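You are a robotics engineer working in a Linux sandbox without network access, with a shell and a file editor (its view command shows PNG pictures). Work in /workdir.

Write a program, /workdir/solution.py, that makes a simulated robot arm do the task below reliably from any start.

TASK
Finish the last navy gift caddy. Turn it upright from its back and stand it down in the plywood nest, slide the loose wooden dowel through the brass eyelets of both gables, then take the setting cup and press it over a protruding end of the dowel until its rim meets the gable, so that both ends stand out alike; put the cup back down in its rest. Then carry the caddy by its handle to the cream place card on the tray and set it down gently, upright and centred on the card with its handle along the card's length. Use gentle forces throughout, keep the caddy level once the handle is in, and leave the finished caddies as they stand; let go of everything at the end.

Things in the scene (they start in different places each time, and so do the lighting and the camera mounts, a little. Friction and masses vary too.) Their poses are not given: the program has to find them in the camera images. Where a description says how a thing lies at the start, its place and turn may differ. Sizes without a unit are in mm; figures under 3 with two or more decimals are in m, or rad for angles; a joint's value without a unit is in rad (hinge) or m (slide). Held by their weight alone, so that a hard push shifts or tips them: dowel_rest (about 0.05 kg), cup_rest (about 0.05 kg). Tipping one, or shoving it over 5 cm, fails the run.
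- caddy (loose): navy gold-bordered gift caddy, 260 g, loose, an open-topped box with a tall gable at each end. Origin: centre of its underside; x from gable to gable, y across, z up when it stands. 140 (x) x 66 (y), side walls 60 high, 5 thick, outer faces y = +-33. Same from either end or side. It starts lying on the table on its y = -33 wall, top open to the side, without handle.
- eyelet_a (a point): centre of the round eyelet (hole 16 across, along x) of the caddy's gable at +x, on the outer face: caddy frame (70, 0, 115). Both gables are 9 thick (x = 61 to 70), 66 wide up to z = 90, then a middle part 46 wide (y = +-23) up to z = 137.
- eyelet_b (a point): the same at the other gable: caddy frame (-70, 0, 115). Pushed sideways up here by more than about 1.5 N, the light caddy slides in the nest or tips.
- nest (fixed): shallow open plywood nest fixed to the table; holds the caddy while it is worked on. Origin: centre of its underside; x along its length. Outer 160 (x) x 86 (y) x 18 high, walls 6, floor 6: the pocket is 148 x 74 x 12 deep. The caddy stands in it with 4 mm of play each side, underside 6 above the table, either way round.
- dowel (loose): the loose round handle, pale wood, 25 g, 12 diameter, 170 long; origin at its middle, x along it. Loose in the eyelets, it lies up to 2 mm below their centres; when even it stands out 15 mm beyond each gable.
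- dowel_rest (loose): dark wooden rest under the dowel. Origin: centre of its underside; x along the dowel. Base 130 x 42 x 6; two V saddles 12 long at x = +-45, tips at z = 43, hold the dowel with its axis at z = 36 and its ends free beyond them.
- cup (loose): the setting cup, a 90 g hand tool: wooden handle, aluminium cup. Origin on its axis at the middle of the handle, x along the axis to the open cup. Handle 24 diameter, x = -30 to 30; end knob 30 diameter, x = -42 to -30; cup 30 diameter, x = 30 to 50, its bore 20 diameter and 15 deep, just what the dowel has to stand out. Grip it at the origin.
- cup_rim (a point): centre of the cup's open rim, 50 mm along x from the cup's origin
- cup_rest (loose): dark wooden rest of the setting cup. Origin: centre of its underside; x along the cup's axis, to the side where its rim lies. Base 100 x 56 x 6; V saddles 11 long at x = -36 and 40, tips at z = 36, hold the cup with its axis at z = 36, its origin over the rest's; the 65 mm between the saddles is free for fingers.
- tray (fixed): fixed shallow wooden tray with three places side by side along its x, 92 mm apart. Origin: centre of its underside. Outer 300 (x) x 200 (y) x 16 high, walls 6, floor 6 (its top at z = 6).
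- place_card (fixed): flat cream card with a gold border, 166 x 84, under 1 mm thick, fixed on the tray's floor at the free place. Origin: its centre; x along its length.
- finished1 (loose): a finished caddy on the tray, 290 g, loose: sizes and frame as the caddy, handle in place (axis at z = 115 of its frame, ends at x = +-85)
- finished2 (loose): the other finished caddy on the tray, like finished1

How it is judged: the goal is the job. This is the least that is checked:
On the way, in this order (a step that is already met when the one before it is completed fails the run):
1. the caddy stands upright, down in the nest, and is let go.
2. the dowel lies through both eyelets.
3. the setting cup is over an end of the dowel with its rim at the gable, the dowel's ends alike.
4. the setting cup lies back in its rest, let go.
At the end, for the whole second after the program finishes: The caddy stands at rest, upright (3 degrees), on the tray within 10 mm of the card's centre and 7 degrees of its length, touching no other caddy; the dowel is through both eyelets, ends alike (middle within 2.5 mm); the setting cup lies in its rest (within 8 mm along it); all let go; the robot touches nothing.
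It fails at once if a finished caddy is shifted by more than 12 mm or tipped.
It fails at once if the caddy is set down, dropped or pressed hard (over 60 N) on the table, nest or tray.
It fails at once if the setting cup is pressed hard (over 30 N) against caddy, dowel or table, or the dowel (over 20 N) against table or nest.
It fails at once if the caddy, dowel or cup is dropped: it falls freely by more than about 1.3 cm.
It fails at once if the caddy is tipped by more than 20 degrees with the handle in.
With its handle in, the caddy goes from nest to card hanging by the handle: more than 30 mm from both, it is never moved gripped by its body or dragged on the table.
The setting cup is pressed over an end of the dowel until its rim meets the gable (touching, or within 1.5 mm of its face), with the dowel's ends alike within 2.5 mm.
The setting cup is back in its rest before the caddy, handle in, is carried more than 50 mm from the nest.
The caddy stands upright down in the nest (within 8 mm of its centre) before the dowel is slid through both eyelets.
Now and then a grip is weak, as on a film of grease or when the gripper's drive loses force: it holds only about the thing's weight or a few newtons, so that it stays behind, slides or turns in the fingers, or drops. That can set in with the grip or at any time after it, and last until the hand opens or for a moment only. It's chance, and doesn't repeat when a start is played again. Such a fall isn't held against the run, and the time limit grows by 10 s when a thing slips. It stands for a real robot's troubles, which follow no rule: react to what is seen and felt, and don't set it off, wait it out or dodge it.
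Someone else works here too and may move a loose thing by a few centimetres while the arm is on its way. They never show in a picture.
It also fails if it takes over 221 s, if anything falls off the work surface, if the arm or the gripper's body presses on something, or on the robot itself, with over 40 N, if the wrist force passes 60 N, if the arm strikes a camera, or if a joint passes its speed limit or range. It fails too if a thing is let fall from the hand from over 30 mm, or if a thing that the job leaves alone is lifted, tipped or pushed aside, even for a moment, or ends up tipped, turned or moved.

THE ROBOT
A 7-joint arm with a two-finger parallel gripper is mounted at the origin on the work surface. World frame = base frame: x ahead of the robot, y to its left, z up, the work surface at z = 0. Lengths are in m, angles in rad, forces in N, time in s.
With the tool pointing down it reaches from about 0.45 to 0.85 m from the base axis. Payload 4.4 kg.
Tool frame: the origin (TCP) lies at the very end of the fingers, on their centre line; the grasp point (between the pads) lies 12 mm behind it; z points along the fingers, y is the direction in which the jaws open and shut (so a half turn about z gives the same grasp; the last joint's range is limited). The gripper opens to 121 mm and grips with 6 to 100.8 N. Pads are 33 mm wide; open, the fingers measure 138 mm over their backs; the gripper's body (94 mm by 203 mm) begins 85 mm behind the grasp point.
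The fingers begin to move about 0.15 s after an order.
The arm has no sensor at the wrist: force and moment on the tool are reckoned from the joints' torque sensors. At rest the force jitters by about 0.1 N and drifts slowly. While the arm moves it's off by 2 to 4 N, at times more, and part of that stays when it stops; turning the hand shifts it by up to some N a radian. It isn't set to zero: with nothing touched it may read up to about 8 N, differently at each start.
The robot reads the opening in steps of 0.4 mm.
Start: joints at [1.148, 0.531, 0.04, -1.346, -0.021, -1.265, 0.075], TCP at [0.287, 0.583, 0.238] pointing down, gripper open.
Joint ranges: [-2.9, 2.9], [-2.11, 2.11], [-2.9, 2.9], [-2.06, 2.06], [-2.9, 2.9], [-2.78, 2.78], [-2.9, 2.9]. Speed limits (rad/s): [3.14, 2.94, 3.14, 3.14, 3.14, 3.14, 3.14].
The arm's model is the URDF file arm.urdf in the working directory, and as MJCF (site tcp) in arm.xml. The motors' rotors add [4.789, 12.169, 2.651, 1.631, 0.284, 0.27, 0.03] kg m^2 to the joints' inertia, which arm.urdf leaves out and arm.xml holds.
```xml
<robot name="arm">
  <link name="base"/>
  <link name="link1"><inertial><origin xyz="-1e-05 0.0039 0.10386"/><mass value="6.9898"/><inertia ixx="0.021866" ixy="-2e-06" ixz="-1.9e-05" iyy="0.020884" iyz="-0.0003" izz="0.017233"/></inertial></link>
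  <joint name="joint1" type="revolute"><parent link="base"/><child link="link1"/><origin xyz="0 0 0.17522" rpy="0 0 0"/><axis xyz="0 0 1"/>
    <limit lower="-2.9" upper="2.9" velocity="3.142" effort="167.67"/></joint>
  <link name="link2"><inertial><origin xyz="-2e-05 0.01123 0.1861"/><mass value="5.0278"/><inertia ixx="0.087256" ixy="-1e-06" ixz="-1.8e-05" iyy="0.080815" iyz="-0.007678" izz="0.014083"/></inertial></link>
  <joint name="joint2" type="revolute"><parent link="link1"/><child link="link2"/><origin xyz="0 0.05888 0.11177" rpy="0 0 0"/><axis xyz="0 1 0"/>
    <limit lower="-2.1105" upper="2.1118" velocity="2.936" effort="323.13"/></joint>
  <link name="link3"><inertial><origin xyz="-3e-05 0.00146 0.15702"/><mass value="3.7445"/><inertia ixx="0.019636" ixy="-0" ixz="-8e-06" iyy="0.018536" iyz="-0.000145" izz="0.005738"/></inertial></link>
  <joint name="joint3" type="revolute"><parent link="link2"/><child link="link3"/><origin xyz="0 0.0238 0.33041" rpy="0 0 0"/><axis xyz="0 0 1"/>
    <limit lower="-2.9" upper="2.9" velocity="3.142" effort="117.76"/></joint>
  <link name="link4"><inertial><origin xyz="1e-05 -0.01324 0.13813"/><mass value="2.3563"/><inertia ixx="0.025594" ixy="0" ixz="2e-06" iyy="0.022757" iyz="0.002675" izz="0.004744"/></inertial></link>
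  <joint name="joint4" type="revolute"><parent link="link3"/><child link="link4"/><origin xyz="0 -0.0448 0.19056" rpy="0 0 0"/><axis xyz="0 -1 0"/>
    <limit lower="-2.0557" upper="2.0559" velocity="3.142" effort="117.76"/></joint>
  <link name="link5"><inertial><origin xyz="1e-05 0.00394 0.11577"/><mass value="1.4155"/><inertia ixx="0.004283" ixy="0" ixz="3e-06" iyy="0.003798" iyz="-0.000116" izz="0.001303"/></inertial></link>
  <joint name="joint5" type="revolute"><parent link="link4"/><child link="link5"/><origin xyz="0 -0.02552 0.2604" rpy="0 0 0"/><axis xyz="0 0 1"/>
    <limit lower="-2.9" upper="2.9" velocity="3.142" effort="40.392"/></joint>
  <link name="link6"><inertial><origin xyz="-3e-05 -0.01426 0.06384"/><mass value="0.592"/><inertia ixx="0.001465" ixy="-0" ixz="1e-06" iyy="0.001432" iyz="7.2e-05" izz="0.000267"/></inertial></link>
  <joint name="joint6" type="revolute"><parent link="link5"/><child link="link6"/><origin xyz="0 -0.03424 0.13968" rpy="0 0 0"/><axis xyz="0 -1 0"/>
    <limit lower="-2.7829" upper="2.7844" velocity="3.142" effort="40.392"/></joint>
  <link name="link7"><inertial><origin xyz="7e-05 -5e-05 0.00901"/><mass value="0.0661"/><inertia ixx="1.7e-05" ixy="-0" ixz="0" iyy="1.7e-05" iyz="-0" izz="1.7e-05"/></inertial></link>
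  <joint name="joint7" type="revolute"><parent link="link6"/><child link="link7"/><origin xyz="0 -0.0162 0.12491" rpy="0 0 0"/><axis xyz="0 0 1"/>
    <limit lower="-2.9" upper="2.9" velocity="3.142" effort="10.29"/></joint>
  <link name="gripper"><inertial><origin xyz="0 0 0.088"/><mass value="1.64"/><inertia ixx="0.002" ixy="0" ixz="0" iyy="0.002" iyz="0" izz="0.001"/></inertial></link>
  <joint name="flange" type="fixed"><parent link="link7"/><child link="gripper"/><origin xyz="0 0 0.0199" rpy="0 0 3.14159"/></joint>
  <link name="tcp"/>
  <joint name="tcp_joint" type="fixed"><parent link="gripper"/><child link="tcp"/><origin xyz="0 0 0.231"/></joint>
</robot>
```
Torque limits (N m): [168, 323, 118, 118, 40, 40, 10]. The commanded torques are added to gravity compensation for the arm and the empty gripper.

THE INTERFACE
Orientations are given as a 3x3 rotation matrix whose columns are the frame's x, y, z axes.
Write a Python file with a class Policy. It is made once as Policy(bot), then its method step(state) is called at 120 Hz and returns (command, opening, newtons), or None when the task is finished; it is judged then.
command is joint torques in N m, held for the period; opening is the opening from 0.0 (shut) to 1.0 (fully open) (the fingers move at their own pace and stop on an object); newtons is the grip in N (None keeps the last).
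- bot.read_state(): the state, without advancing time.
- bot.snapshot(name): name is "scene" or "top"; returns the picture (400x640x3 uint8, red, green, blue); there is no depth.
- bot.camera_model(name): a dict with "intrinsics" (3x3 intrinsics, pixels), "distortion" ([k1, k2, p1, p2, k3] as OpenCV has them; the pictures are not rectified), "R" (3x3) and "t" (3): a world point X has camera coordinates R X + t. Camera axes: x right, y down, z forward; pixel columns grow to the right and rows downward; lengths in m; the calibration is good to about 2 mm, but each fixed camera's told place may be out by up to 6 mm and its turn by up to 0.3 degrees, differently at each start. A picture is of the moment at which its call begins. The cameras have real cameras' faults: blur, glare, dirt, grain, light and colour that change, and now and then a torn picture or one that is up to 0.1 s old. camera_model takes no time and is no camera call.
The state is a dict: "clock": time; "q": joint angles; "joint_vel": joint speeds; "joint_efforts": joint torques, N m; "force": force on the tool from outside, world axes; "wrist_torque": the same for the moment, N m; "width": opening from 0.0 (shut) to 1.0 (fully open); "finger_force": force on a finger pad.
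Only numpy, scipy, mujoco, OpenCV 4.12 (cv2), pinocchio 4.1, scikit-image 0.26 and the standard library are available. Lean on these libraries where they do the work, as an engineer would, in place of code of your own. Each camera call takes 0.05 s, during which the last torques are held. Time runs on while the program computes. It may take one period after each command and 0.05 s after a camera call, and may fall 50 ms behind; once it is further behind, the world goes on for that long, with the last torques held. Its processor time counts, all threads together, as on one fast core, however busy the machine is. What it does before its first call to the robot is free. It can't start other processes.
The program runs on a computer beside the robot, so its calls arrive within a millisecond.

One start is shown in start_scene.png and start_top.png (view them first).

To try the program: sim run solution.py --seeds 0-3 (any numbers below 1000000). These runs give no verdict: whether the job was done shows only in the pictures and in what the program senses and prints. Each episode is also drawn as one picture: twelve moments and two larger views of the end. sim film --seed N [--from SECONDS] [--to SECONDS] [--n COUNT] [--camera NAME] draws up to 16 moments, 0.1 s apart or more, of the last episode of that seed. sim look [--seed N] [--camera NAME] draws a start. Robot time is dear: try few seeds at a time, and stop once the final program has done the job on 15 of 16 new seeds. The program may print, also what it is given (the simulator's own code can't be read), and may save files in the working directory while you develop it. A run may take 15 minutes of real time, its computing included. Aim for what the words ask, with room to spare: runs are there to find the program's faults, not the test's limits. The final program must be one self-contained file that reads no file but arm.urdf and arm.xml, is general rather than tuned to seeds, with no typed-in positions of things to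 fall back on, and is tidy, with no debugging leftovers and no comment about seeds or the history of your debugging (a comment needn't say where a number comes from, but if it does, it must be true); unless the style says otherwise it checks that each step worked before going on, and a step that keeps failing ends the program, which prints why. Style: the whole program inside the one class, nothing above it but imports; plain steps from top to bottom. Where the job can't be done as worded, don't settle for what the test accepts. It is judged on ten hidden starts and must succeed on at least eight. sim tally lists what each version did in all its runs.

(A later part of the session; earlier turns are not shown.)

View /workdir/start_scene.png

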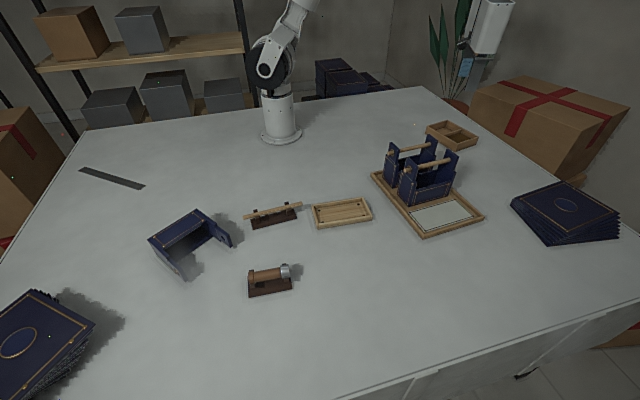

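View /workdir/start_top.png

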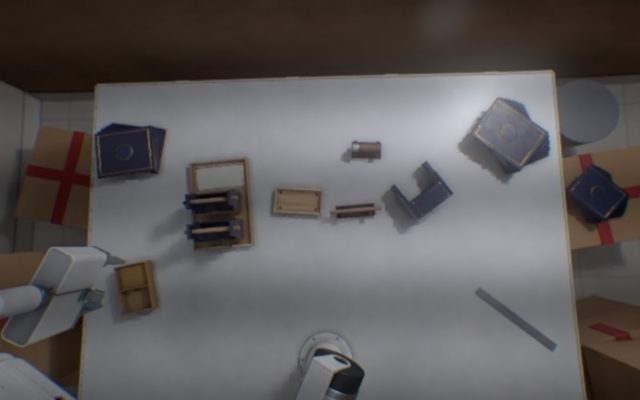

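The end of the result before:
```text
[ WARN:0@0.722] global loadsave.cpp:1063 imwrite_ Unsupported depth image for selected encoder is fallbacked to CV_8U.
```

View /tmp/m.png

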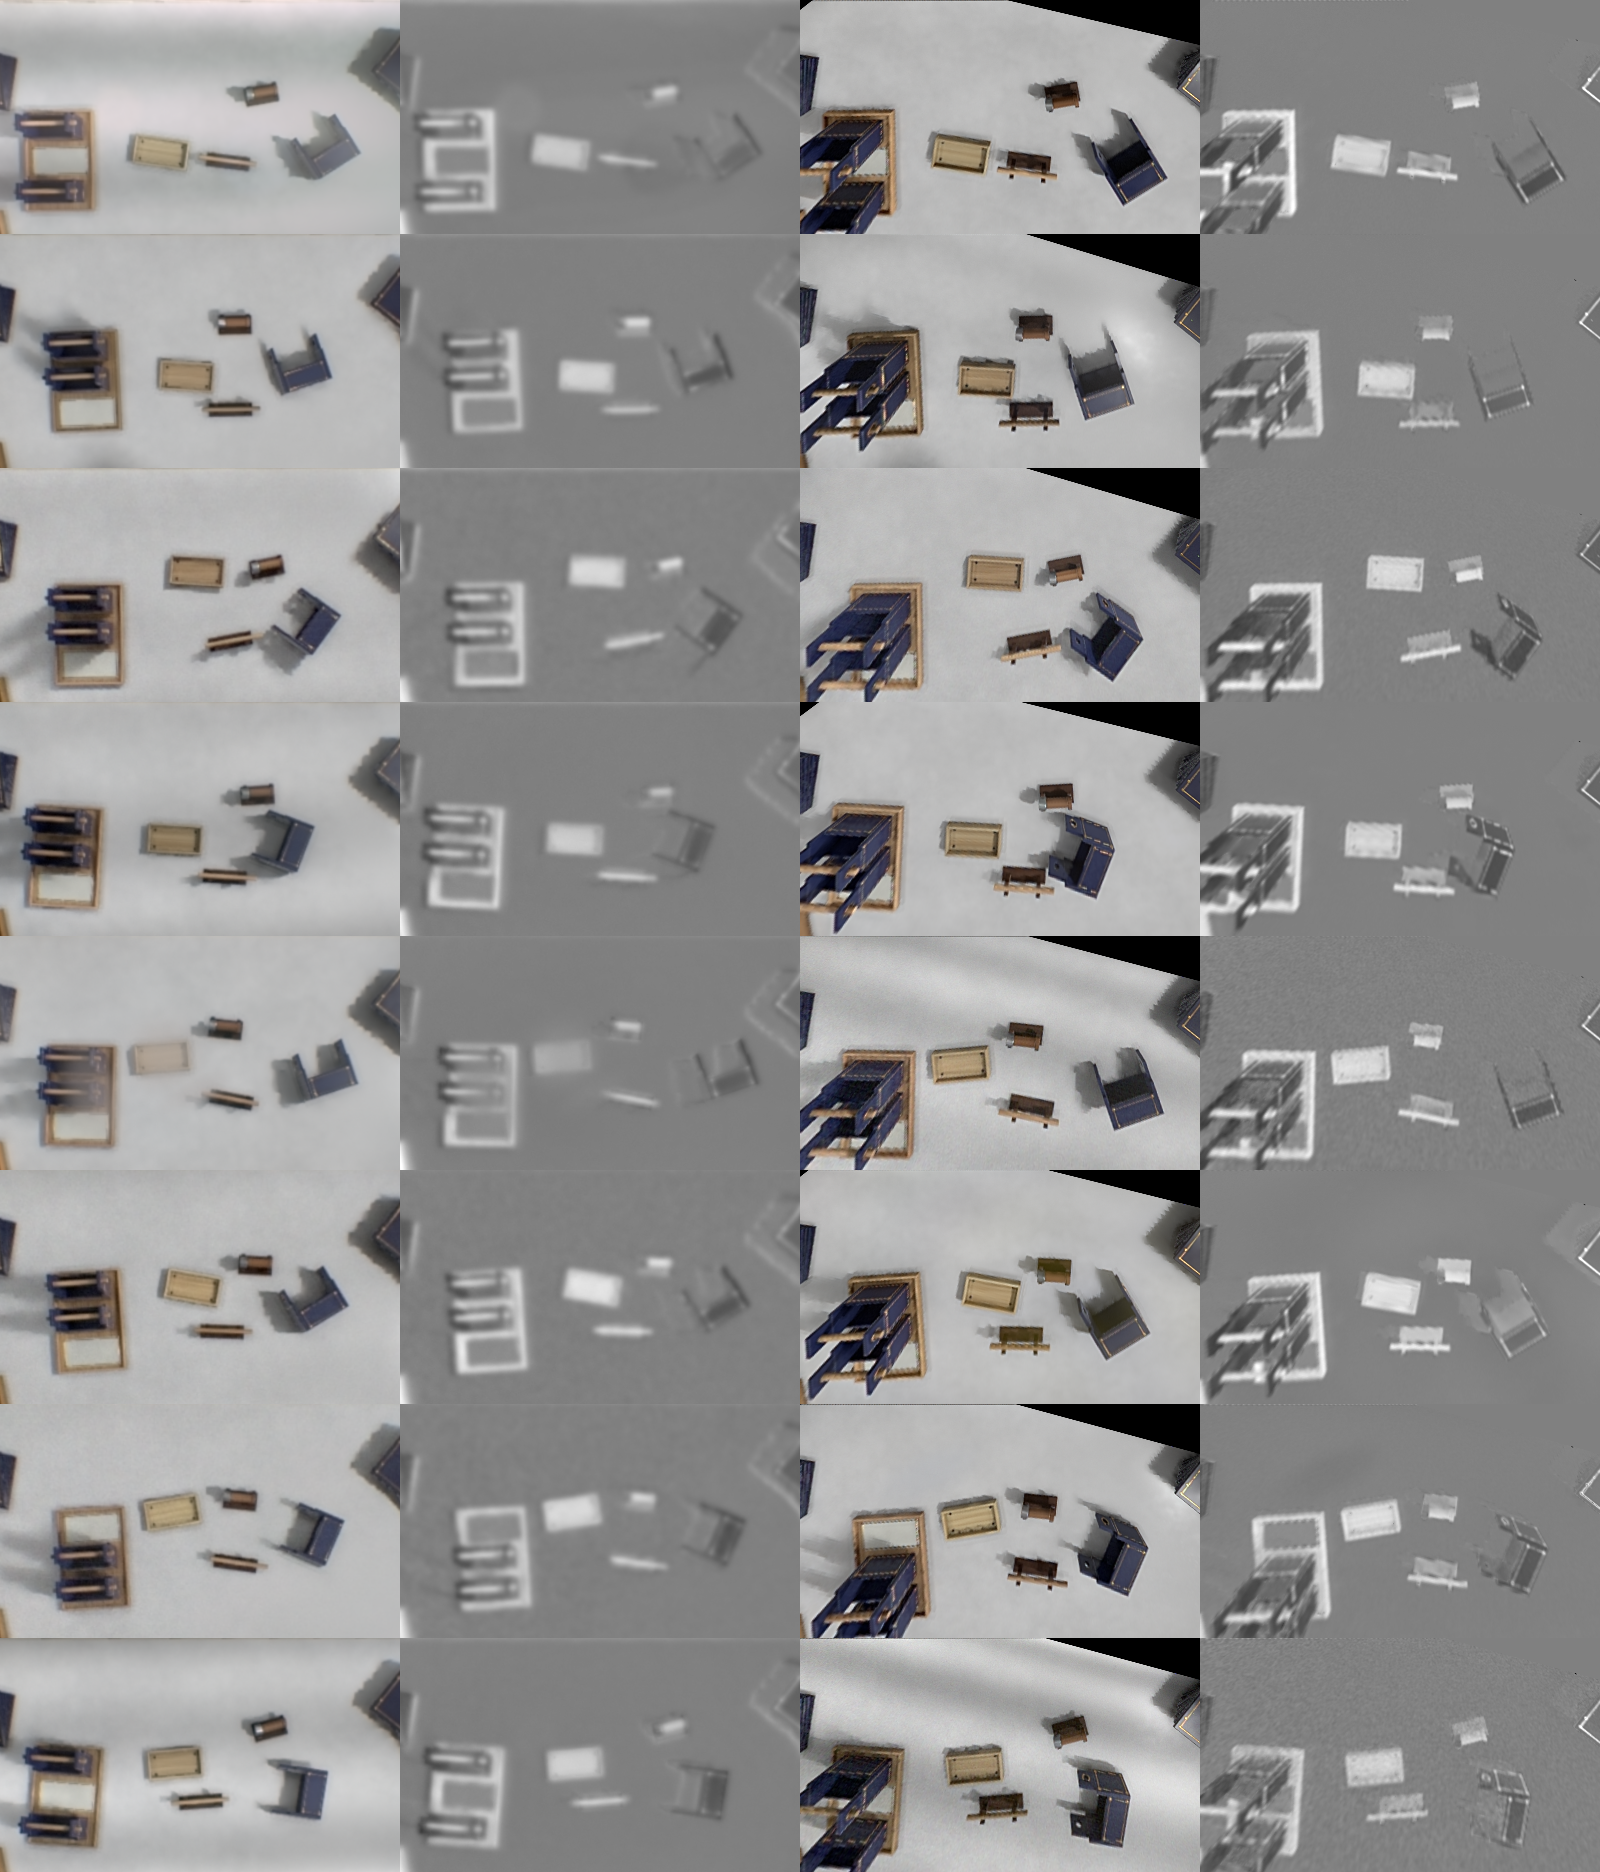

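```bash
cd /workdir/dev; cat > p_head.py <<'E'
import itertools

import cv2
import mujoco
import numpy as np
from scipy.interpolate import CubicSpline
from scipy.spatial.transform import Rotation


class Policy:
    """Finishes the gift caddy: stands it in the nest, threads and sets its handle, takes it to the card.

    job() lists the steps. Whatever takes time is a generator that yields once per control period.
    Poses are 4x4 matrices in the world frame; lengths are in metres, except in SHAPES.
    """

    class Setback(Exception):
        """A step did not work out and has to be tried again."""

    PERIOD = 1 / 120
    STROKE = 0.121
    CAMERAS = ("scene", "top")

    # Brightness and warmth (red minus blue) of each material, relative to the table's colour.
    COLOURS = {"table": (1.0, 0.0), "navy": (0.3, -0.05), "wood": (0.8, 0.4), "brown": (0.5, 0.3),
               "dark": (0.25, 0.1), "card": (1.0, 0.08), "steel": (0.6, 0.0), "shiny": (np.nan, np.nan)}

    # Parts in mm: (material, x range, y range, z range) is a box, (material, x range, radius) a rod.
    CADDY = [("navy", (-61, 61), (-28, 28), (0, 5)),
             ("navy", (-61, 61), (-33, -28), (0, 60)), ("navy", (-61, 61), (28, 33), (0, 60)),
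             ("navy", (-70, -61), (-33, 33), (0, 90)), ("navy", (61, 70), (-33, 33), (0, 90)),
             ("navy", (-70, -61), (-23, 23), (90, 137)), ("navy", (61, 70), (-23, 23), (90, 137))]
    FINISHED = CADDY + [("wood", (-85, 85), (-5, 5), (109, 119))]
    SHAPES = {
        "caddy": CADDY, "finished1": FINISHED, "finished2": FINISHED,
        "nest": [("wood", (-74, 74), (-37, 37), (0, 6)),
                 ("wood", (-80, 80), (-43, -37), (0, 18)), ("wood", (-80, 80), (37, 43), (0, 18)),
                 ("wood", (-80, -74), (-37, 37), (0, 18)), ("wood", (74, 80), (-37, 37), (0, 18))],
        "tray": [("wood", (-144, 144), (-94, 94), (0, 6)),
                 ("wood", (-150, 150), (-100, -94), (0, 16)), ("wood", (-150, 150), (94, 100), (0, 16)),
                 ("wood", (-150, -144), (-94, 94), (0, 16)), ("wood", (144, 150), (-94, 94), (0, 16))],
        "card": [("card", (-83, 83), (-42, 42), (0, 0.6))],
        "dowel": [("wood", (-85, 85), 6)],
        "dowel_rest": [("dark", (-65, 65), (-21, 21), (0, 6)),
                       ("shiny", (-51, -39), (-17, 17), (6, 31)), ("shiny", (39, 51), (-17, 17), (6, 31))],
        "cup": [("brown", (-30, 30), 12), ("brown", (-42, -30), 15), ("shiny", (30, 50), 15)],
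        "cup_rest": [("dark", (-50, 50), (-28, 28), (0, 6)),
                     ("shiny", (-41, -31), (-23, 23), (6, 28)), ("shiny", (35, 45), (-23, 23), (6, 28))],
        "left_finger": [("steel", (-16.5, 16.5), (0.5, 8.5), (-88, 0))],
        "right_finger": [("steel", (-16.5, 16.5), (-8.5, -0.5), (-88, 0))]}
    FINGERS = ("left_finger", "right_finger")
E
cat > p_model.py <<'E'

    # ------------------------------------------------------------------ poses and the model of the scene

    @staticmethod
    def frame(x=0.0, y=0.0, z=0.0, roll=0.0, pitch=0.0, yaw=0.0):
        pose = np.eye(4)
        pose[:3, :3] = Rotation.from_euler("xyz", [roll, pitch, yaw]).as_matrix()
        pose[:3, 3] = x, y, z
        return pose

    @staticmethod
    def nudged(pose, twist):
        """The pose shifted by twist[:3] and turned about its own origin by twist[3:], in world axes."""
        result = pose.copy()
        result[:3, :3] = cv2.Rodrigues(np.array(twist[3:], float))[0] @ pose[:3, :3]
        result[:3, 3] += twist[:3]
        return result

    @staticmethod
    def twist(start, end):
        """The twist that nudges start to end."""
        return np.r_[end[:3, 3] - start[:3, 3], Rotation.from_matrix(end[:3, :3] @ start[:3, :3].T).as_rotvec()]

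    @staticmethod
    def transform(pose, points):
        return np.asarray(points) @ pose[:3, :3].T + pose[:3, 3]

    @staticmethod
    def extent(part):
        """Centre and half sizes of a part of SHAPES, in metres."""
        ranges = np.array(part[1:] if len(part) == 4 else [part[1], (-part[2], part[2]), (-part[2], part[2])]) / 1000
        return ranges.mean(1), (ranges[:, 1] - ranges[:, 0]) / 2

    def build_scene(self):
        """A MuJoCo model of table, robot and things, for lines of sight and clearances."""
        kinds = mujoco.mjtGeom
        spec = mujoco.MjSpec.from_file("arm.xml")
        spec.worldbody.add_geom(name="table", type=kinds.mjGEOM_PLANE, size=[3, 3, 1])
        for link, ends, radius in [("link2", [0, 0.02, 0, 0, 0.02, 0.33], 0.075),
                                   ("link3", [0, 0, 0, 0, 0, 0.19], 0.07),
                                   ("link4", [0, 0, 0, 0, 0.1, 0], 0.075),
                                   ("link4", [0, -0.025, 0, 0, -0.025, 0.26], 0.06),
                                   ("link5", [0, 0, 0, 0, 0, 0.14], 0.045),
                                   ("link6", [0, 0, 0, 0, 0.08, 0], 0.055),
                                   ("link6", [0, -0.016, 0, 0, -0.016, 0.14], 0.042)]:
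            spec.body(link).add_geom(type=kinds.mjGEOM_CAPSULE, fromto=ends, size=[radius, 0, 0], group=1)
        for centre, half in [([0, 0, 0.08], [0.034, 0.102, 0.063]), ([-0.05, 0, 0.118], [0.022, 0.02, 0.022])]:
            spec.body("gripper").add_geom(type=kinds.mjGEOM_BOX, pos=centre, size=half, group=1)
        for name, parts in self.SHAPES.items():
            body = spec.worldbody.add_body(name=name)
            body.add_freejoint(name=name)
            for index, part in enumerate(parts):
                centre, half = self.extent(part)
                shape = (dict(type=kinds.mjGEOM_BOX, size=half) if len(part) == 4 else
                         dict(type=kinds.mjGEOM_CYLINDER, size=[half[1], half[0], 0], quat=[1, 0, 1, 0]))
                body.add_geom(name=f"{part[0]} {name} {index}", pos=centre, **shape)
        for geom in spec.geoms:
            geom.margin = 0.015
        self.scene = spec.compile()
        self.scene_data = mujoco.MjData(self.scene)
        geoms = [self.scene.geom(i) for i in range(self.scene.ngeom)]
        self.owner = np.array([self.scene.body(geom.bodyid[0]).name for geom in geoms] + ["nothing"])
        self.colour = np.array([self.COLOURS[geom.name.split()[0] if geom.name else "shiny"] for geom in geoms]
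                               + [self.COLOURS["shiny"]])
        self.edges = {name: self.edge_points(parts) for name, parts in self.SHAPES.items()}

    def edge_points(self, parts):
        """Points along the parts' sharp edges, and the edges' directions there."""
        points, directions = [], []
        for part in parts:
            centre, half = self.extent(part)
            if part[0] == "shiny":
                continue
            if len(part) == 3:
                for end, angle in itertools.product((-1, 1), np.linspace(0, 2 * np.pi, 16, endpoint=False)):
                    points.append(centre + half * [end, np.cos(angle), np.sin(angle)])
                    directions.append([0, -np.sin(angle), np.cos(angle)])
                continue
            for axis, first, second in itertools.product(range(3), (-1, 1), (-1, 1)):
                for along in np.linspace(-1, 1, round(half[axis] / 0.003) + 2)[1:-1]:
                    points.append(centre + half * np.roll([along, first, second], axis))
                    directions.append(np.eye(3)[axis])
        return np.array(points), np.array(directions)

    def arrange(self, q, gap):
        """Poses the model: arm at q, fingers gap apart, held things in the hand, unknown ones under the table."""
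        hand = self.hand(q)
        poses = dict(self.poses, left_finger=self.nudged(hand, np.r_[hand[:3, 1] * gap / 2, 0, 0, 0]),
                     right_finger=self.nudged(hand, np.r_[-hand[:3, 1] * gap / 2, 0, 0, 0]))
        poses.update({name: hand @ grip for name, grip in self.held.items()})
        self.scene_data.qpos[:7] = q
        for name, pose in poses.items():
            self.put(name, pose)
        for name in self.SHAPES.keys() - poses.keys():
            self.put(name, self.BURIED)
        mujoco.mj_kinematics(self.scene, self.scene_data)
        return poses

    def put(self, name, pose):
        qpos = self.scene_data.joint(name).qpos
        qpos[:3] = pose[:3, 3]
        mujoco.mju_mat2Quat(qpos[3:], pose[:3, :3].ravel())

    def cast(self, eye, rays, groups=None):
        """The geom that each ray from the eye meets first (-1 for none), and how far away."""
        rays = rays / np.linalg.norm(rays, axis=1, keepdims=True)
        geoms, distances = np.zeros(len(rays), np.int32), np.zeros(len(rays))
        mujoco.mj_multiRay(self.scene, self.scene_data, eye.copy(), rays.ravel(), groups, True, -1,
                           geoms, distances, None, len(rays), 5.0)
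        return geoms, distances
E
cat > p_vision.py <<'E'

    # ------------------------------------------------------------------ seeing

    def read_cameras(self):
        self.intrinsics, self.rectifiers, self.camera_poses = {}, {}, {}
        for camera in self.CAMERAS:
            told = self.bot.camera_model(camera)
            matrix = self.intrinsics[camera] = np.array(told["intrinsics"], float)
            self.rectifiers[camera] = cv2.initUndistortRectifyMap(
                matrix, np.array(told["distortion"], float), None, matrix, (640, 400), cv2.CV_32FC1)
            self.camera_poses[camera] = np.linalg.inv(np.r_[np.c_[told["R"], told["t"]], [[0, 0, 0, 1]]])
        # Information matrix of the errors of both cameras' poses (shift, then turn).
        self.camera_information = np.diag(np.tile([0.003] * 3 + [0.003] * 3, 2) ** -2.0)

    def projection(self, camera):
        return self.intrinsics[camera] @ np.linalg.inv(self.camera_poses[camera])[:3]

    def project(self, camera, points):
        matrix = self.projection(camera)
        image = points @ matrix[:, :3].T + matrix[:, 3]
        return image[:, :2] / image[:, 2:]

    def look(self):
        """Takes a still view with both cameras: brightness and warmth relative to the table, and where the arm is."""
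        yield from self.wait(0.15)
        self.view = {"q": self.state["q"].copy(), "gap": self.gap()}
        for camera in self.CAMERAS:
            shots = []
            for _ in range(3):
                shots.append(self.bot.snapshot(camera))
                if len(shots) == 3:
                    self.view[camera] = self.develop(camera, shots)
                yield

    def develop(self, camera, shots):
        first, second, third = shots
        median = np.maximum(np.minimum(first, second), np.minimum(np.maximum(first, second), third))
        image = cv2.remap(median.astype(np.float32), *self.rectifiers[camera], cv2.INTER_CUBIC)

        self.arrange(self.view["q"], self.view["gap"])
        pose = self.camera_poses[camera]
        grid = np.stack(np.meshgrid(np.arange(3.5, 640, 8), np.arange(3.5, 400, 8), 1.0), -1).reshape(-1, 3)
        rays = grid @ np.linalg.inv(self.intrinsics[camera]).T @ pose[:3, :3].T
        free = self.cast(pose[:3, 3], rays, np.array([0, 1, 0, 0, 0, 0], np.uint8))[0] < 0

        # The table's colour is a smooth surface, fitted robustly over the part within the arm's reach.
        spots = pose[:3, 3] - rays * pose[2, 3] / rays[:, 2:]
        table = free & (rays[:, 2] < 0) & self.within_reach(spots[:, 0], spots[:, 1])
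        basis = np.polynomial.polynomial.polyvander2d(grid[:, 0] / 200 - 1.6, grid[:, 1] / 200 - 1, [3, 2])
        colours = np.log(cv2.resize(image, (80, 50), interpolation=cv2.INTER_AREA).reshape(-1, 3)[table].clip(3))
        surface = np.median(colours, 0)
        for _ in range(6):
            off = colours - surface
            weights = 1 / (1 + (off.mean(1) / 0.12) ** 2 + ((off[:, 0] - off[:, 2]) / 0.06) ** 2)[:, None]
            terms = np.linalg.lstsq(basis[table] * weights, colours * weights, rcond=1e-3)[0]
            surface = basis[table] @ terms
        light = np.exp((basis @ terms).clip(surface.min(0), surface.max(0))).reshape(50, 80, 3)
        image /= cv2.resize(light.astype(np.float32), (640, 400))
        return {"image": cv2.transform(image, np.array([[0.3, 0.5, 0.2], [1, 0, -1]])),
                "free": cv2.resize(free.reshape(50, 80).astype(np.float32), (640, 400))}

    @staticmethod
    def within_reach(x, y):
        return (x > 0.28) & (np.hypot(x, y) < 0.92) & (abs(y) < 0.58)

    def evidence(self, camera, warm):
        """Per pixel, from -1 to 1: does it look like light wood (warm), or like navy or dark wood?"""
        brightness, warmth = cv2.split(self.view[camera]["image"])
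        score = (warmth - 0.13) / 0.08 if warm else (0.52 - brightness - 0.5 * warmth) / 0.12
        return cv2.blur(score.clip(-1, 1), (2, 2), anchor=(0, 0)) * self.view[camera]["free"]

    def template(self, layout):
        """Points (x, y, z, warm, inside) in and closely around the things of a layout {name: pose}."""
        parts = [(pose, *self.extent(part), part[0] in ("wood", "brown")) for name, pose in layout.items()
                 for part in self.SHAPES[name] if part[0] != "shiny"]
        random = np.random.default_rng(0)
        rows = []
        for warm in {part[3] for part in parts}:
            group = [part for part in parts if part[3] == warm]
            areas = np.array([np.prod(np.sort(half)[1:]) for _, _, half, _ in group])
            inside = np.vstack([self.transform(pose, centre + (half - 0.003).clip(0) * random.uniform(-1, 1, (n, 3)))
                                for (pose, centre, half, _), n in zip(group, (600 * areas / areas.sum()).astype(int))])
            angles = random.uniform(0, 2 * np.pi, len(inside))
            outside = inside + 0.02 * np.c_[np.cos(angles), np.sin(angles), 0 * angles]
            for pose, centre, half, _ in group:
                outside = outside[(abs(self.transform(np.linalg.inv(pose), outside) - centre) - half).max(1) > 0.007]
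            rows += [(*point, warm, True) for point in random.permutation(inside)[:70]]
            rows += [(*point, warm, False) for point in random.permutation(outside)[:50]]
        return np.array(rows)

    def search(self, layout, near=None, radius=0.07, count=3):
        """The best places on the table for a layout, as (score, pose), within the arm's reach or near a point."""
        cell, level, rim = 0.005, 0.008, 42
        low, high = ((0.28, -0.58), (0.92, 0.58)) if near is None else (near[:2] - radius, near[:2] + radius)
        xs, ys = np.arange(low[0], high[0], cell), np.arange(low[1], high[1], cell)
        points = self.template(layout)
        keys = [(warm, round(z / level)) for _, _, z, warm, _ in points]
        evidence = {(camera, warm): self.evidence(camera, warm) for camera in self.CAMERAS for warm in set(points[:, 3])}
        slices = {}
        for warm, layer in set(keys):
            plane = np.array([[0, cell, xs[0] - rim * cell], [cell, 0, ys[0] - rim * cell], [0, 0, layer * level], [0, 0, 1]])
            first, second = (cv2.warpPerspective(evidence[camera, warm], self.projection(camera) @ plane,
                                                 (len(ys) + 2 * rim, len(xs) + 2 * rim),
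                                                 flags=cv2.INTER_LINEAR | cv2.WARP_INVERSE_MAP)
                             for camera in self.CAMERAS)
            # A point inside a thing shows it to both cameras; one outside shows something else to at least one.
            slices[warm, layer] = {True: (first + second) / 2, False: -np.minimum(first, second)}
            yield
        yaws = np.radians(np.arange(0, 360, 6))
        scores = np.zeros((len(yaws), len(xs), len(ys)), np.float32)
        for score, yaw in zip(scores, yaws):
            shifts = np.rint(self.transform(self.frame(yaw=yaw), points[:, :3])[:, :2] / cell).astype(int) + rim
            for key, inside, (i, j) in zip(keys, points[:, 4], shifts.tolist()):
                score += slices[key][inside][i:i + len(xs), j:j + len(ys)]
            if near is None or yaw in yaws[::10]:
                yield
        best = np.where(self.within_reach(xs[:, None], ys), scores.max(0) / len(points), -1)
        places = []
        for _ in range(count):
            i, j = np.unravel_index(best.argmax(), best.shape)
            places.append((best[i, j], self.frame(xs[i], ys[j], yaw=yaws[scores[:, i, j].argmax()])))
            best[np.hypot(xs[:, None] - xs[i], ys - ys[j]) < 0.02] = -1
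        return places

    def outline(self, name, pose, camera):
        """The visible points of a thing's outline, their outward directions and the colour steps expected there."""
        eye = self.camera_poses[camera][:3, 3]
        points, directions = self.edges[name]
        for part in self.SHAPES[name]:
            if len(part) == 3 and part[0] != "shiny":
                centre, half = self.extent(part)
                side = np.cross([1, 0, 0], self.transform(np.linalg.inv(pose), eye))
                line = centre + np.outer(np.arange(0.003 - half[0], half[0], 0.006), [1, 0, 0])
                side *= half[1] / np.linalg.norm(side)
                points = np.vstack([points, line + side, line - side])
                directions = np.vstack([directions, np.tile([1, 0, 0], (2 * len(line), 1))])
        points = self.transform(pose, points)
        outward = np.cross(directions @ pose[:3, :3].T, points - eye)
        outward /= np.linalg.norm(outward, axis=1, keepdims=True)
        probes = points - eye + outward * np.array([-0.004, -0.0004, 0.0004, 0.005])[:, None, None]
        geoms, distances = (found.reshape(4, -1) for found in self.cast(eye, probes.reshape(-1, 3)))
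        own = (self.owner[geoms] == name) & (abs(distances - np.linalg.norm(points - eye, axis=1)) < 0.012)
        flip = own[2] & ~own[1]
        outward[flip] *= -1
        geoms[:, flip], distances[:, flip] = geoms[::-1, flip], distances[::-1, flip]
        deep, inner, outer, far = self.colour[geoms]
        steps = outer - inner
        keep = ((own[1] != own[2]) & (deep == inner).all(1) & (far == outer).all(1)
                & (distances[2] > distances[1] - 0.003) & (np.hypot(*steps.T) > 0.2))
        return points[keep], outward[keep], steps[keep]

    def edge_offsets(self, camera, points, outward, steps, reach):
        """How many pixels outward of each point its edge is seen, whether it is, and the pixels' rate with the point."""
        pixels = self.project(camera, points)
        rates = np.stack([self.project(camera, points + 1e-4 * axis) - pixels for axis in np.eye(3)], -1) / 1e-4
        sight = points - self.camera_poses[camera][:3, 3]
        along = np.einsum("nij,nj->ni", rates, np.cross(sight, outward))
        along /= np.linalg.norm(along, axis=1, keepdims=True)
        normals = along[:, ::-1] * [1, -1]
        normals *= np.sign(np.einsum("ni,nij,nj->n", normals, rates, outward))[:, None]
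        ticks = np.arange(-7, 7.1, 0.5)
        lines = pixels[:, None] + ticks[:, None] * normals[:, None]
        profiles = sum(cv2.remap(self.view[camera]["image"], (lines + side * along[:, None]).astype(np.float32),
                                 None, cv2.INTER_CUBIC) for side in (-0.8, 0, 0.8)) / 3
        # Shadows change the brightness but hardly the warmth, so the brightness counts for less.
        mix = steps * [0.4, 1]
        profiles = np.einsum("ntc,nc->nt", profiles, mix / (mix * steps).sum(1, keepdims=True))
        slopes = (profiles[:, 3:-1] - profiles[:, 1:-3] + profiles[:, 4:] - profiles[:, :-4]) / 2
        before, middle, after = slopes[:, :-2], slopes[:, 1:-1], slopes[:, 2:]
        peaks = np.where((middle > before) & (middle >= after), middle, 0) * np.exp(-0.5 * (ticks[3:-3] / reach) ** 2)
        pick = np.arange(len(points)), peaks.argmax(1)
        shift = 0.25 * (after - before)[pick] / (2 * middle - before - after)[pick].clip(1e-6)
        seen = (peaks[pick] > 0) & (middle[pick] > 0.1)
        return np.where(seen, ticks[3:-3][pick[1]] + shift, 9), middle[pick].clip(0, 0.5) * 2 * seen, \
            np.einsum("ni,nij->nj", normals, rates)

    def fit(self, names, freedom, calibrate=False):
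        """Moves things as one until their outlines lie on the edges in the view; returns the share that does.

        freedom lists twists about the first thing's origin, each as large as the doubt in that direction.
        With calibrate, the cameras' poses are corrected too.
        """
        freedom = np.reshape(freedom, (-1, 6))
        start = self.arrange(self.view["q"], self.view["gap"])
        cameras = dict(self.camera_poses)
        size = len(freedom)
        prior = np.eye(size + 12)
        prior[size:, size:] = self.camera_information * (1 if calibrate else 1e8)
        estimate = np.zeros(size + 12)
        motion = np.eye(4)
        for reach, renew in [(4, True), (3, False), (2, False), (1.5, True), (1.2, False), (1.2, False)]:
            if renew:
                for name in names:
                    self.put(name, motion @ start[name])
                mujoco.mj_kinematics(self.scene, self.scene_data)
                outlines = {camera: [np.vstack(rows) for rows in zip(*(self.outline(name, motion @ start[name], camera)
                                                                       for name in names))] for camera in cameras}
                since = np.linalg.inv(motion)
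            information, pull, matches = prior.copy(), -prior @ estimate, []
            for index, camera in enumerate(self.CAMERAS):
                points, outward, steps = outlines[camera]
                if len(points) < 6:
                    continue
                points = self.transform(motion @ since, points)
                offsets, strengths, rates = self.edge_offsets(camera, points, outward, steps, reach)
                jacobian = np.zeros((len(points), size + 12))
                jacobian[:, :size] = np.c_[rates, np.cross(points - (motion @ start[names[0]])[:3, 3], rates)] @ freedom.T
                jacobian[:, size + 6 * index:][:, :6] = -np.c_[rates, np.cross(points - cameras[camera][:3, 3], rates)]
                # Neighbouring points err alike, so a long outline counts as no more than 30 points.
                weights = strengths / (1 + (offsets / (0.5 * reach)) ** 2) ** 2 * min(1, 30 / len(points)) / 0.35 ** 2
                information += jacobian.T @ (jacobian * weights[:, None])
                pull += jacobian.T @ (weights * offsets)
                matches += list(abs(offsets) < 1)
            estimate += np.linalg.solve(information, pull)
            motion = self.nudged(start[names[0]], estimate[:size] @ freedom) @ np.linalg.inv(start[names[0]])
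            for index, camera in enumerate(self.CAMERAS):
                self.camera_poses[camera] = self.nudged(cameras[camera], estimate[size + 6 * index:][:6])
            yield
        share = sum(matches) / (len(matches) + 3)
        if calibrate and share > 0.5:
            self.camera_information = np.linalg.inv(np.linalg.inv(information)[size:, size:])
        else:
            self.camera_poses = cameras
        for name in names:
            if name in self.held:
                self.held[name] = np.linalg.inv(self.hand(self.view["q"])) @ motion @ start[name]
            elif name in self.poses:
                self.poses[name] = motion @ start[name]
        return share
E
cat > tv.py <<'E'
import pickle,glob,sys,time,numpy as np,cv2,mujoco,os
os.chdir('/workdir')
np.set_printoptions(precision=2,suppress=True,linewidth=200)
src=''.join(open(f'dev/p_{n}.py').read() for n in('head','model','vision'))
exec(src)
class Bot:
    def __init__(s,d): s.d=d; s.i={'top':0,'scene':0}
    def camera_model(s,c): return s.d['cam'][c]
    def snapshot(s,c): s.i[c]+=1; return s.d['im'][c][s.i[c]%len(s.d['im'][c])]
def run(g):
    try:
        while 1: next(g)
    except StopIteration as e: return e.value
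class P(Policy):
    def __init__(s,bot):
        s.bot=bot; s.BURIED=s.frame(z=-1); s.poses={}; s.held={}; s.arm=mujoco.MjModel.from_xml_path('arm.xml'); s.k=mujoco.MjData(s.arm); s.build_scene(); s.read_cameras()
    def hand(s,q):
        s.k.qpos[:]=q; mujoco.mj_kinematics(s.arm,s.k); T=np.eye(4); T[:3,3]=s.k.site_xpos[0]; T[:3,:3]=s.k.site_xmat[0].reshape(3,3); return T
    def wait(s,t): yield
    def gap(s): return s.state['width']*.121
def draw(p,names,S=4,box={'top':(150,120,490,280),'scene':(120,120,500,320)}):
    out=[]; poses=p.arrange(p.view['q'],p.view['gap'])
    for c in p.CAMERAS:
        x0,y0,x1,y1=box[c]; f=p.view[c]['image']; im=np.dstack([f[...,0]-.5*f[...,1],f[...,0],f[...,0]+.5*f[...,1]])*(.7+.3*p.view[c]['free'][...,None])
        im=cv2.resize(np.clip(im*200,0,255).astype(np.uint8)[y0:y1,x0:x1],None,fx=S,fy=S,interpolation=cv2.INTER_CUBIC)
        for n in names:
            if n not in poses: continue
            P_,o,st=p.outline(n,poses[n],c)
            if len(P_)==0: continue
            off,w,_=p.edge_offsets(c,P_,o,st,1.2)
            for u,e in zip(p.project(c,P_),off): cv2.circle(im,tuple(np.rint(((u-[x0,y0])+.5)*S-.5).astype(int)),1,(0,255,0) if abs(e)<1 else (0,0,255),-1)
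        out.append(im)
    W=max(o.shape[1] for o in out)
    return np.vstack([np.pad(o,((0,0),(0,W-o.shape[1]),(0,0))) for o in out])
FLAT=[[.01,0,0,0,0,0],[0,.01,0,0,0,0],[0,0,0,0,0,.1]]
def survey(p,verbose=True):
    F=p.frame; log=[]
    for lay in [{'tray':F()},{'nest':F()},{'caddy':F(z=.033,roll=np.pi/2)@F(z=-.05)},{'dowel_rest':F(),'dowel':F(z=.036)},{'cup_rest':F(),'cup':F(z=.036)}]:
        t=time.process_time(); pl=run(p.search(lay)); t1=time.process_time()
        for n in lay: p.poses[n]=pl[0][1]@lay[n]
        if 'tray' in lay:
            sl=[p.poses['tray']@F(x=x,z=.006,yaw=np.pi/2) for x in(-.092,0,.092)]
            tp=p.template({'caddy':F()}); tp=tp[tp[:,4]>0,:3]
            dk=[sum(cv2.remap(p.evidence(c,False),p.project(c,p.transform(s,tp))[None].astype(np.float32),None,1).mean() for c in p.CAMERAS) for s in sl]
            for n,i in zip(('card','finished1','finished2'),np.argsort(dk)): p.poses[n]=sl[i]
            lay=['tray','card','finished1','finished2']; log.append(str(np.array(dk)))
        q=run(p.fit(list(lay),FLAT,True)); n=list(lay)[0]
        log.append(f"{n} {pl[0][0]:.2f}/{pl[2][0]:.2f} q{q:.2f} mv{np.linalg.norm(p.poses[n][:2,3]-(pl[0][1]@(lay[n] if n!='tray' else F()))[:2,3])*1e3:.0f}")
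    if verbose: print(' | '.join(log), f'{t1-t:.2f} {time.process_time()-t1:.3f}')
if __name__=='__main__':
  cv2.setNumThreads(1)
  for i,f in enumerate(sorted(glob.glob('dev/data/s_*.pkl'))):
    d=pickle.load(open(f,'rb')); p=P(Bot(d)); p.state=d['st']; t=time.process_time(); run(p.look()); print(i,f'{time.process_time()-t:.3f}',end=' ')
    survey(p); pickle.dump(p.poses,open(f'dev/data/poses_{i}.pkl','wb'))
    cv2.imwrite(f'/tmp/v{i}.png',draw(p,p.poses))
E
OMP_NUM_THREADS=1 python tv.py
```

```text
0 0.048 [ 0.89 -1.08  0.89] | tray 0.37/0.30 q0.84 mv6 | nest 0.75/0.56 q0.68 mv1 | caddy 0.55/0.51 q0.37 mv1 | dowel_rest 0.60/0.49 q0.84 mv3 | cup_rest 0.71/0.61 q0.90 mv4 0.15 0.012
1 0.020 [ 1.35 -1.05  1.3 ] | tray 0.36/0.30 q0.83 mv7 | nest 0.73/0.56 q0.90 mv1 | caddy 0.56/0.53 q0.28 mv4 | dowel_rest 0.61/0.51 q0.86 mv2 | cup_rest 0.60/0.46 q0.43 mv5 0.14 0.012
2 0.025 [-1.89 -1.47 -0.36] | tray 0.32/0.32 q0.08 mv5 | nest 0.76/0.53 q0.82 mv4 | caddy 0.58/0.52 q0.35 mv4 | dowel_rest 0.65/0.55 q0.94 mv4 | cup_rest 0.78/0.54 q0.93 mv4 0.15 0.013
3 0.028 [-1.8   0.86  0.62] | tray 0.39/0.35 q0.77 mv2 | nest 0.78/0.55 q0.84 mv3 | caddy 0.58/0.54 q0.12 mv5 | dowel_rest 0.61/0.49 q0.88 mv3 | cup_rest 0.64/0.46 q0.91 mv2 0.17 0.010
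4 0.020 [-1.47 -1.71 -1.42] | tray 0.39/0.35 q0.08 mv1 | nest 0.78/0.62 q0.93 mv4 | caddy 0.66/0.60 q0.88 mv4 | dowel_rest 0.72/0.56 q0.79 mv4 | cup_rest 0.74/0.59 q0.91 mv3 0.15 0.012
5 0.026 [-1.42 -1.7  -1.34] | tray 0.39/0.36 q0.05 mv1 | nest 0.78/0.54 q0.94 mv4 | caddy 0.59/0.55 q0.37 mv5 | dowel_rest 0.67/0.55 q0.81 mv6 | cup_rest 0.74/0.56 q0.80 mv4 0.14 0.012
6 0.024 [-1.66 -1.41 -0.42] | tray 0.37/0.34 q0.06 mv3 | nest 0.75/0.57 q0.95 mv5 | caddy 0.57/0.55 q0.32 mv4 | dowel_rest 0.66/0.52 q0.83 mv3 | cup_rest 0.68/0.55 q0.97 mv4 0.14 0.010
7 0.020 [ 1.08  0.99 -1.32] | tray 0.35/0.33 q0.79 mv3 | nest 0.80/0.58 q0.80 mv3 | caddy 0.59/0.57 q0.85 mv7 | dowel_rest 0.66/0.57 q0.76 mv3 | cup_rest 0.75/0.58 q0.93 mv3 0.15 0.012
8 0.021 [-1.47 -1.31 -0.57] | tray 0.35/0.30 q0.09 mv4 | nest 0.55/0.45 q0.47 mv8 | caddy 0.66/0.53 q0.83 mv9 | dowel_rest 0.65/0.53 q0.75 mv3 | cup_rest 0.75/0.55 q0.96 mv3 0.13 0.011
9 0.021 [ 1.4   1.21 -1.33] | tray 0.38/0.30 q0.79 mv6 | nest 0.79/0.55 q0.90 mv3 | caddy 0.65/0.59 q0.79 mv12 | dowel_rest 0.74/0.61 q0.91 mv3 | cup_rest 0.71/0.59 q0.90 mv3 0.13 0.009
10 0.020 [ 1.01  0.9  -1.31] | tray 0.40/0.32 q0.80 mv8 | nest 0.82/0.57 q0.87 mv1 | caddy 0.64/0.58 q0.39 mv5 | dowel_rest 0.67/0.54 q0.94 mv2 | cup_rest 0.77/0.60 q0.97 mv4 0.13 0.010
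11 0.021 [-1.05 -1.96 -1.16] | tray 0.44/0.40 q0.07 mv4 | nest 0.81/0.57 q0.66 mv3 | caddy 0.65/0.56 q0.34 mv12 | dowel_rest 0.71/0.59 q0.76 mv4 | cup_rest 0.75/0.59 q0.91 mv1 0.14 0.010
12 0.021 [-0.91 -1.96 -1.94] | tray 0.36/0.33 q0.08 mv2 | nest 0.75/0.60 q0.71 mv6 | caddy 0.62/0.58 q0.91 mv7 | dowel_rest 0.64/0.51 q0.84 mv4 | cup_rest 0.76/0.57 q0.87 mv4 0.14 0.010
13 0.021 [-1.34 -1.58 -1.46] | tray 0.37/0.33 q0.08 mv5 | nest 0.78/0.55 q0.95 mv2 | caddy 0.60/0.57 q0.86 mv6 | dowel_rest 0.67/0.54 q0.85 mv2 | cup_rest 0.71/0.52 q0.91 mv3 0.14 0.011
14 0.022 [ 1.55 -1.14  1.31] | tray 0.30/0.27 q0.79 mv5 | nest 0.69/0.50 q0.63 mv3 | caddy 0.62/0.50 q0.88 mv5 | dowel_rest 0.69/0.58 q0.90 mv3 | cup_rest 0.73/0.56 q0.91 mv5 0.14 0.011
15 0.021 [-1.17 -1.94 -1.86] | tray 0.41/0.36 q0.04 mv4 | nest 0.79/0.54 q0.37 mv2 | caddy 0.60/0.54 q0.75 mv9 | dowel_rest 0.63/0.52 q0.96 mv2 | cup_rest 0.71/0.55 q0.92 mv2 0.14 0.010
```

View /tmp/v0.png

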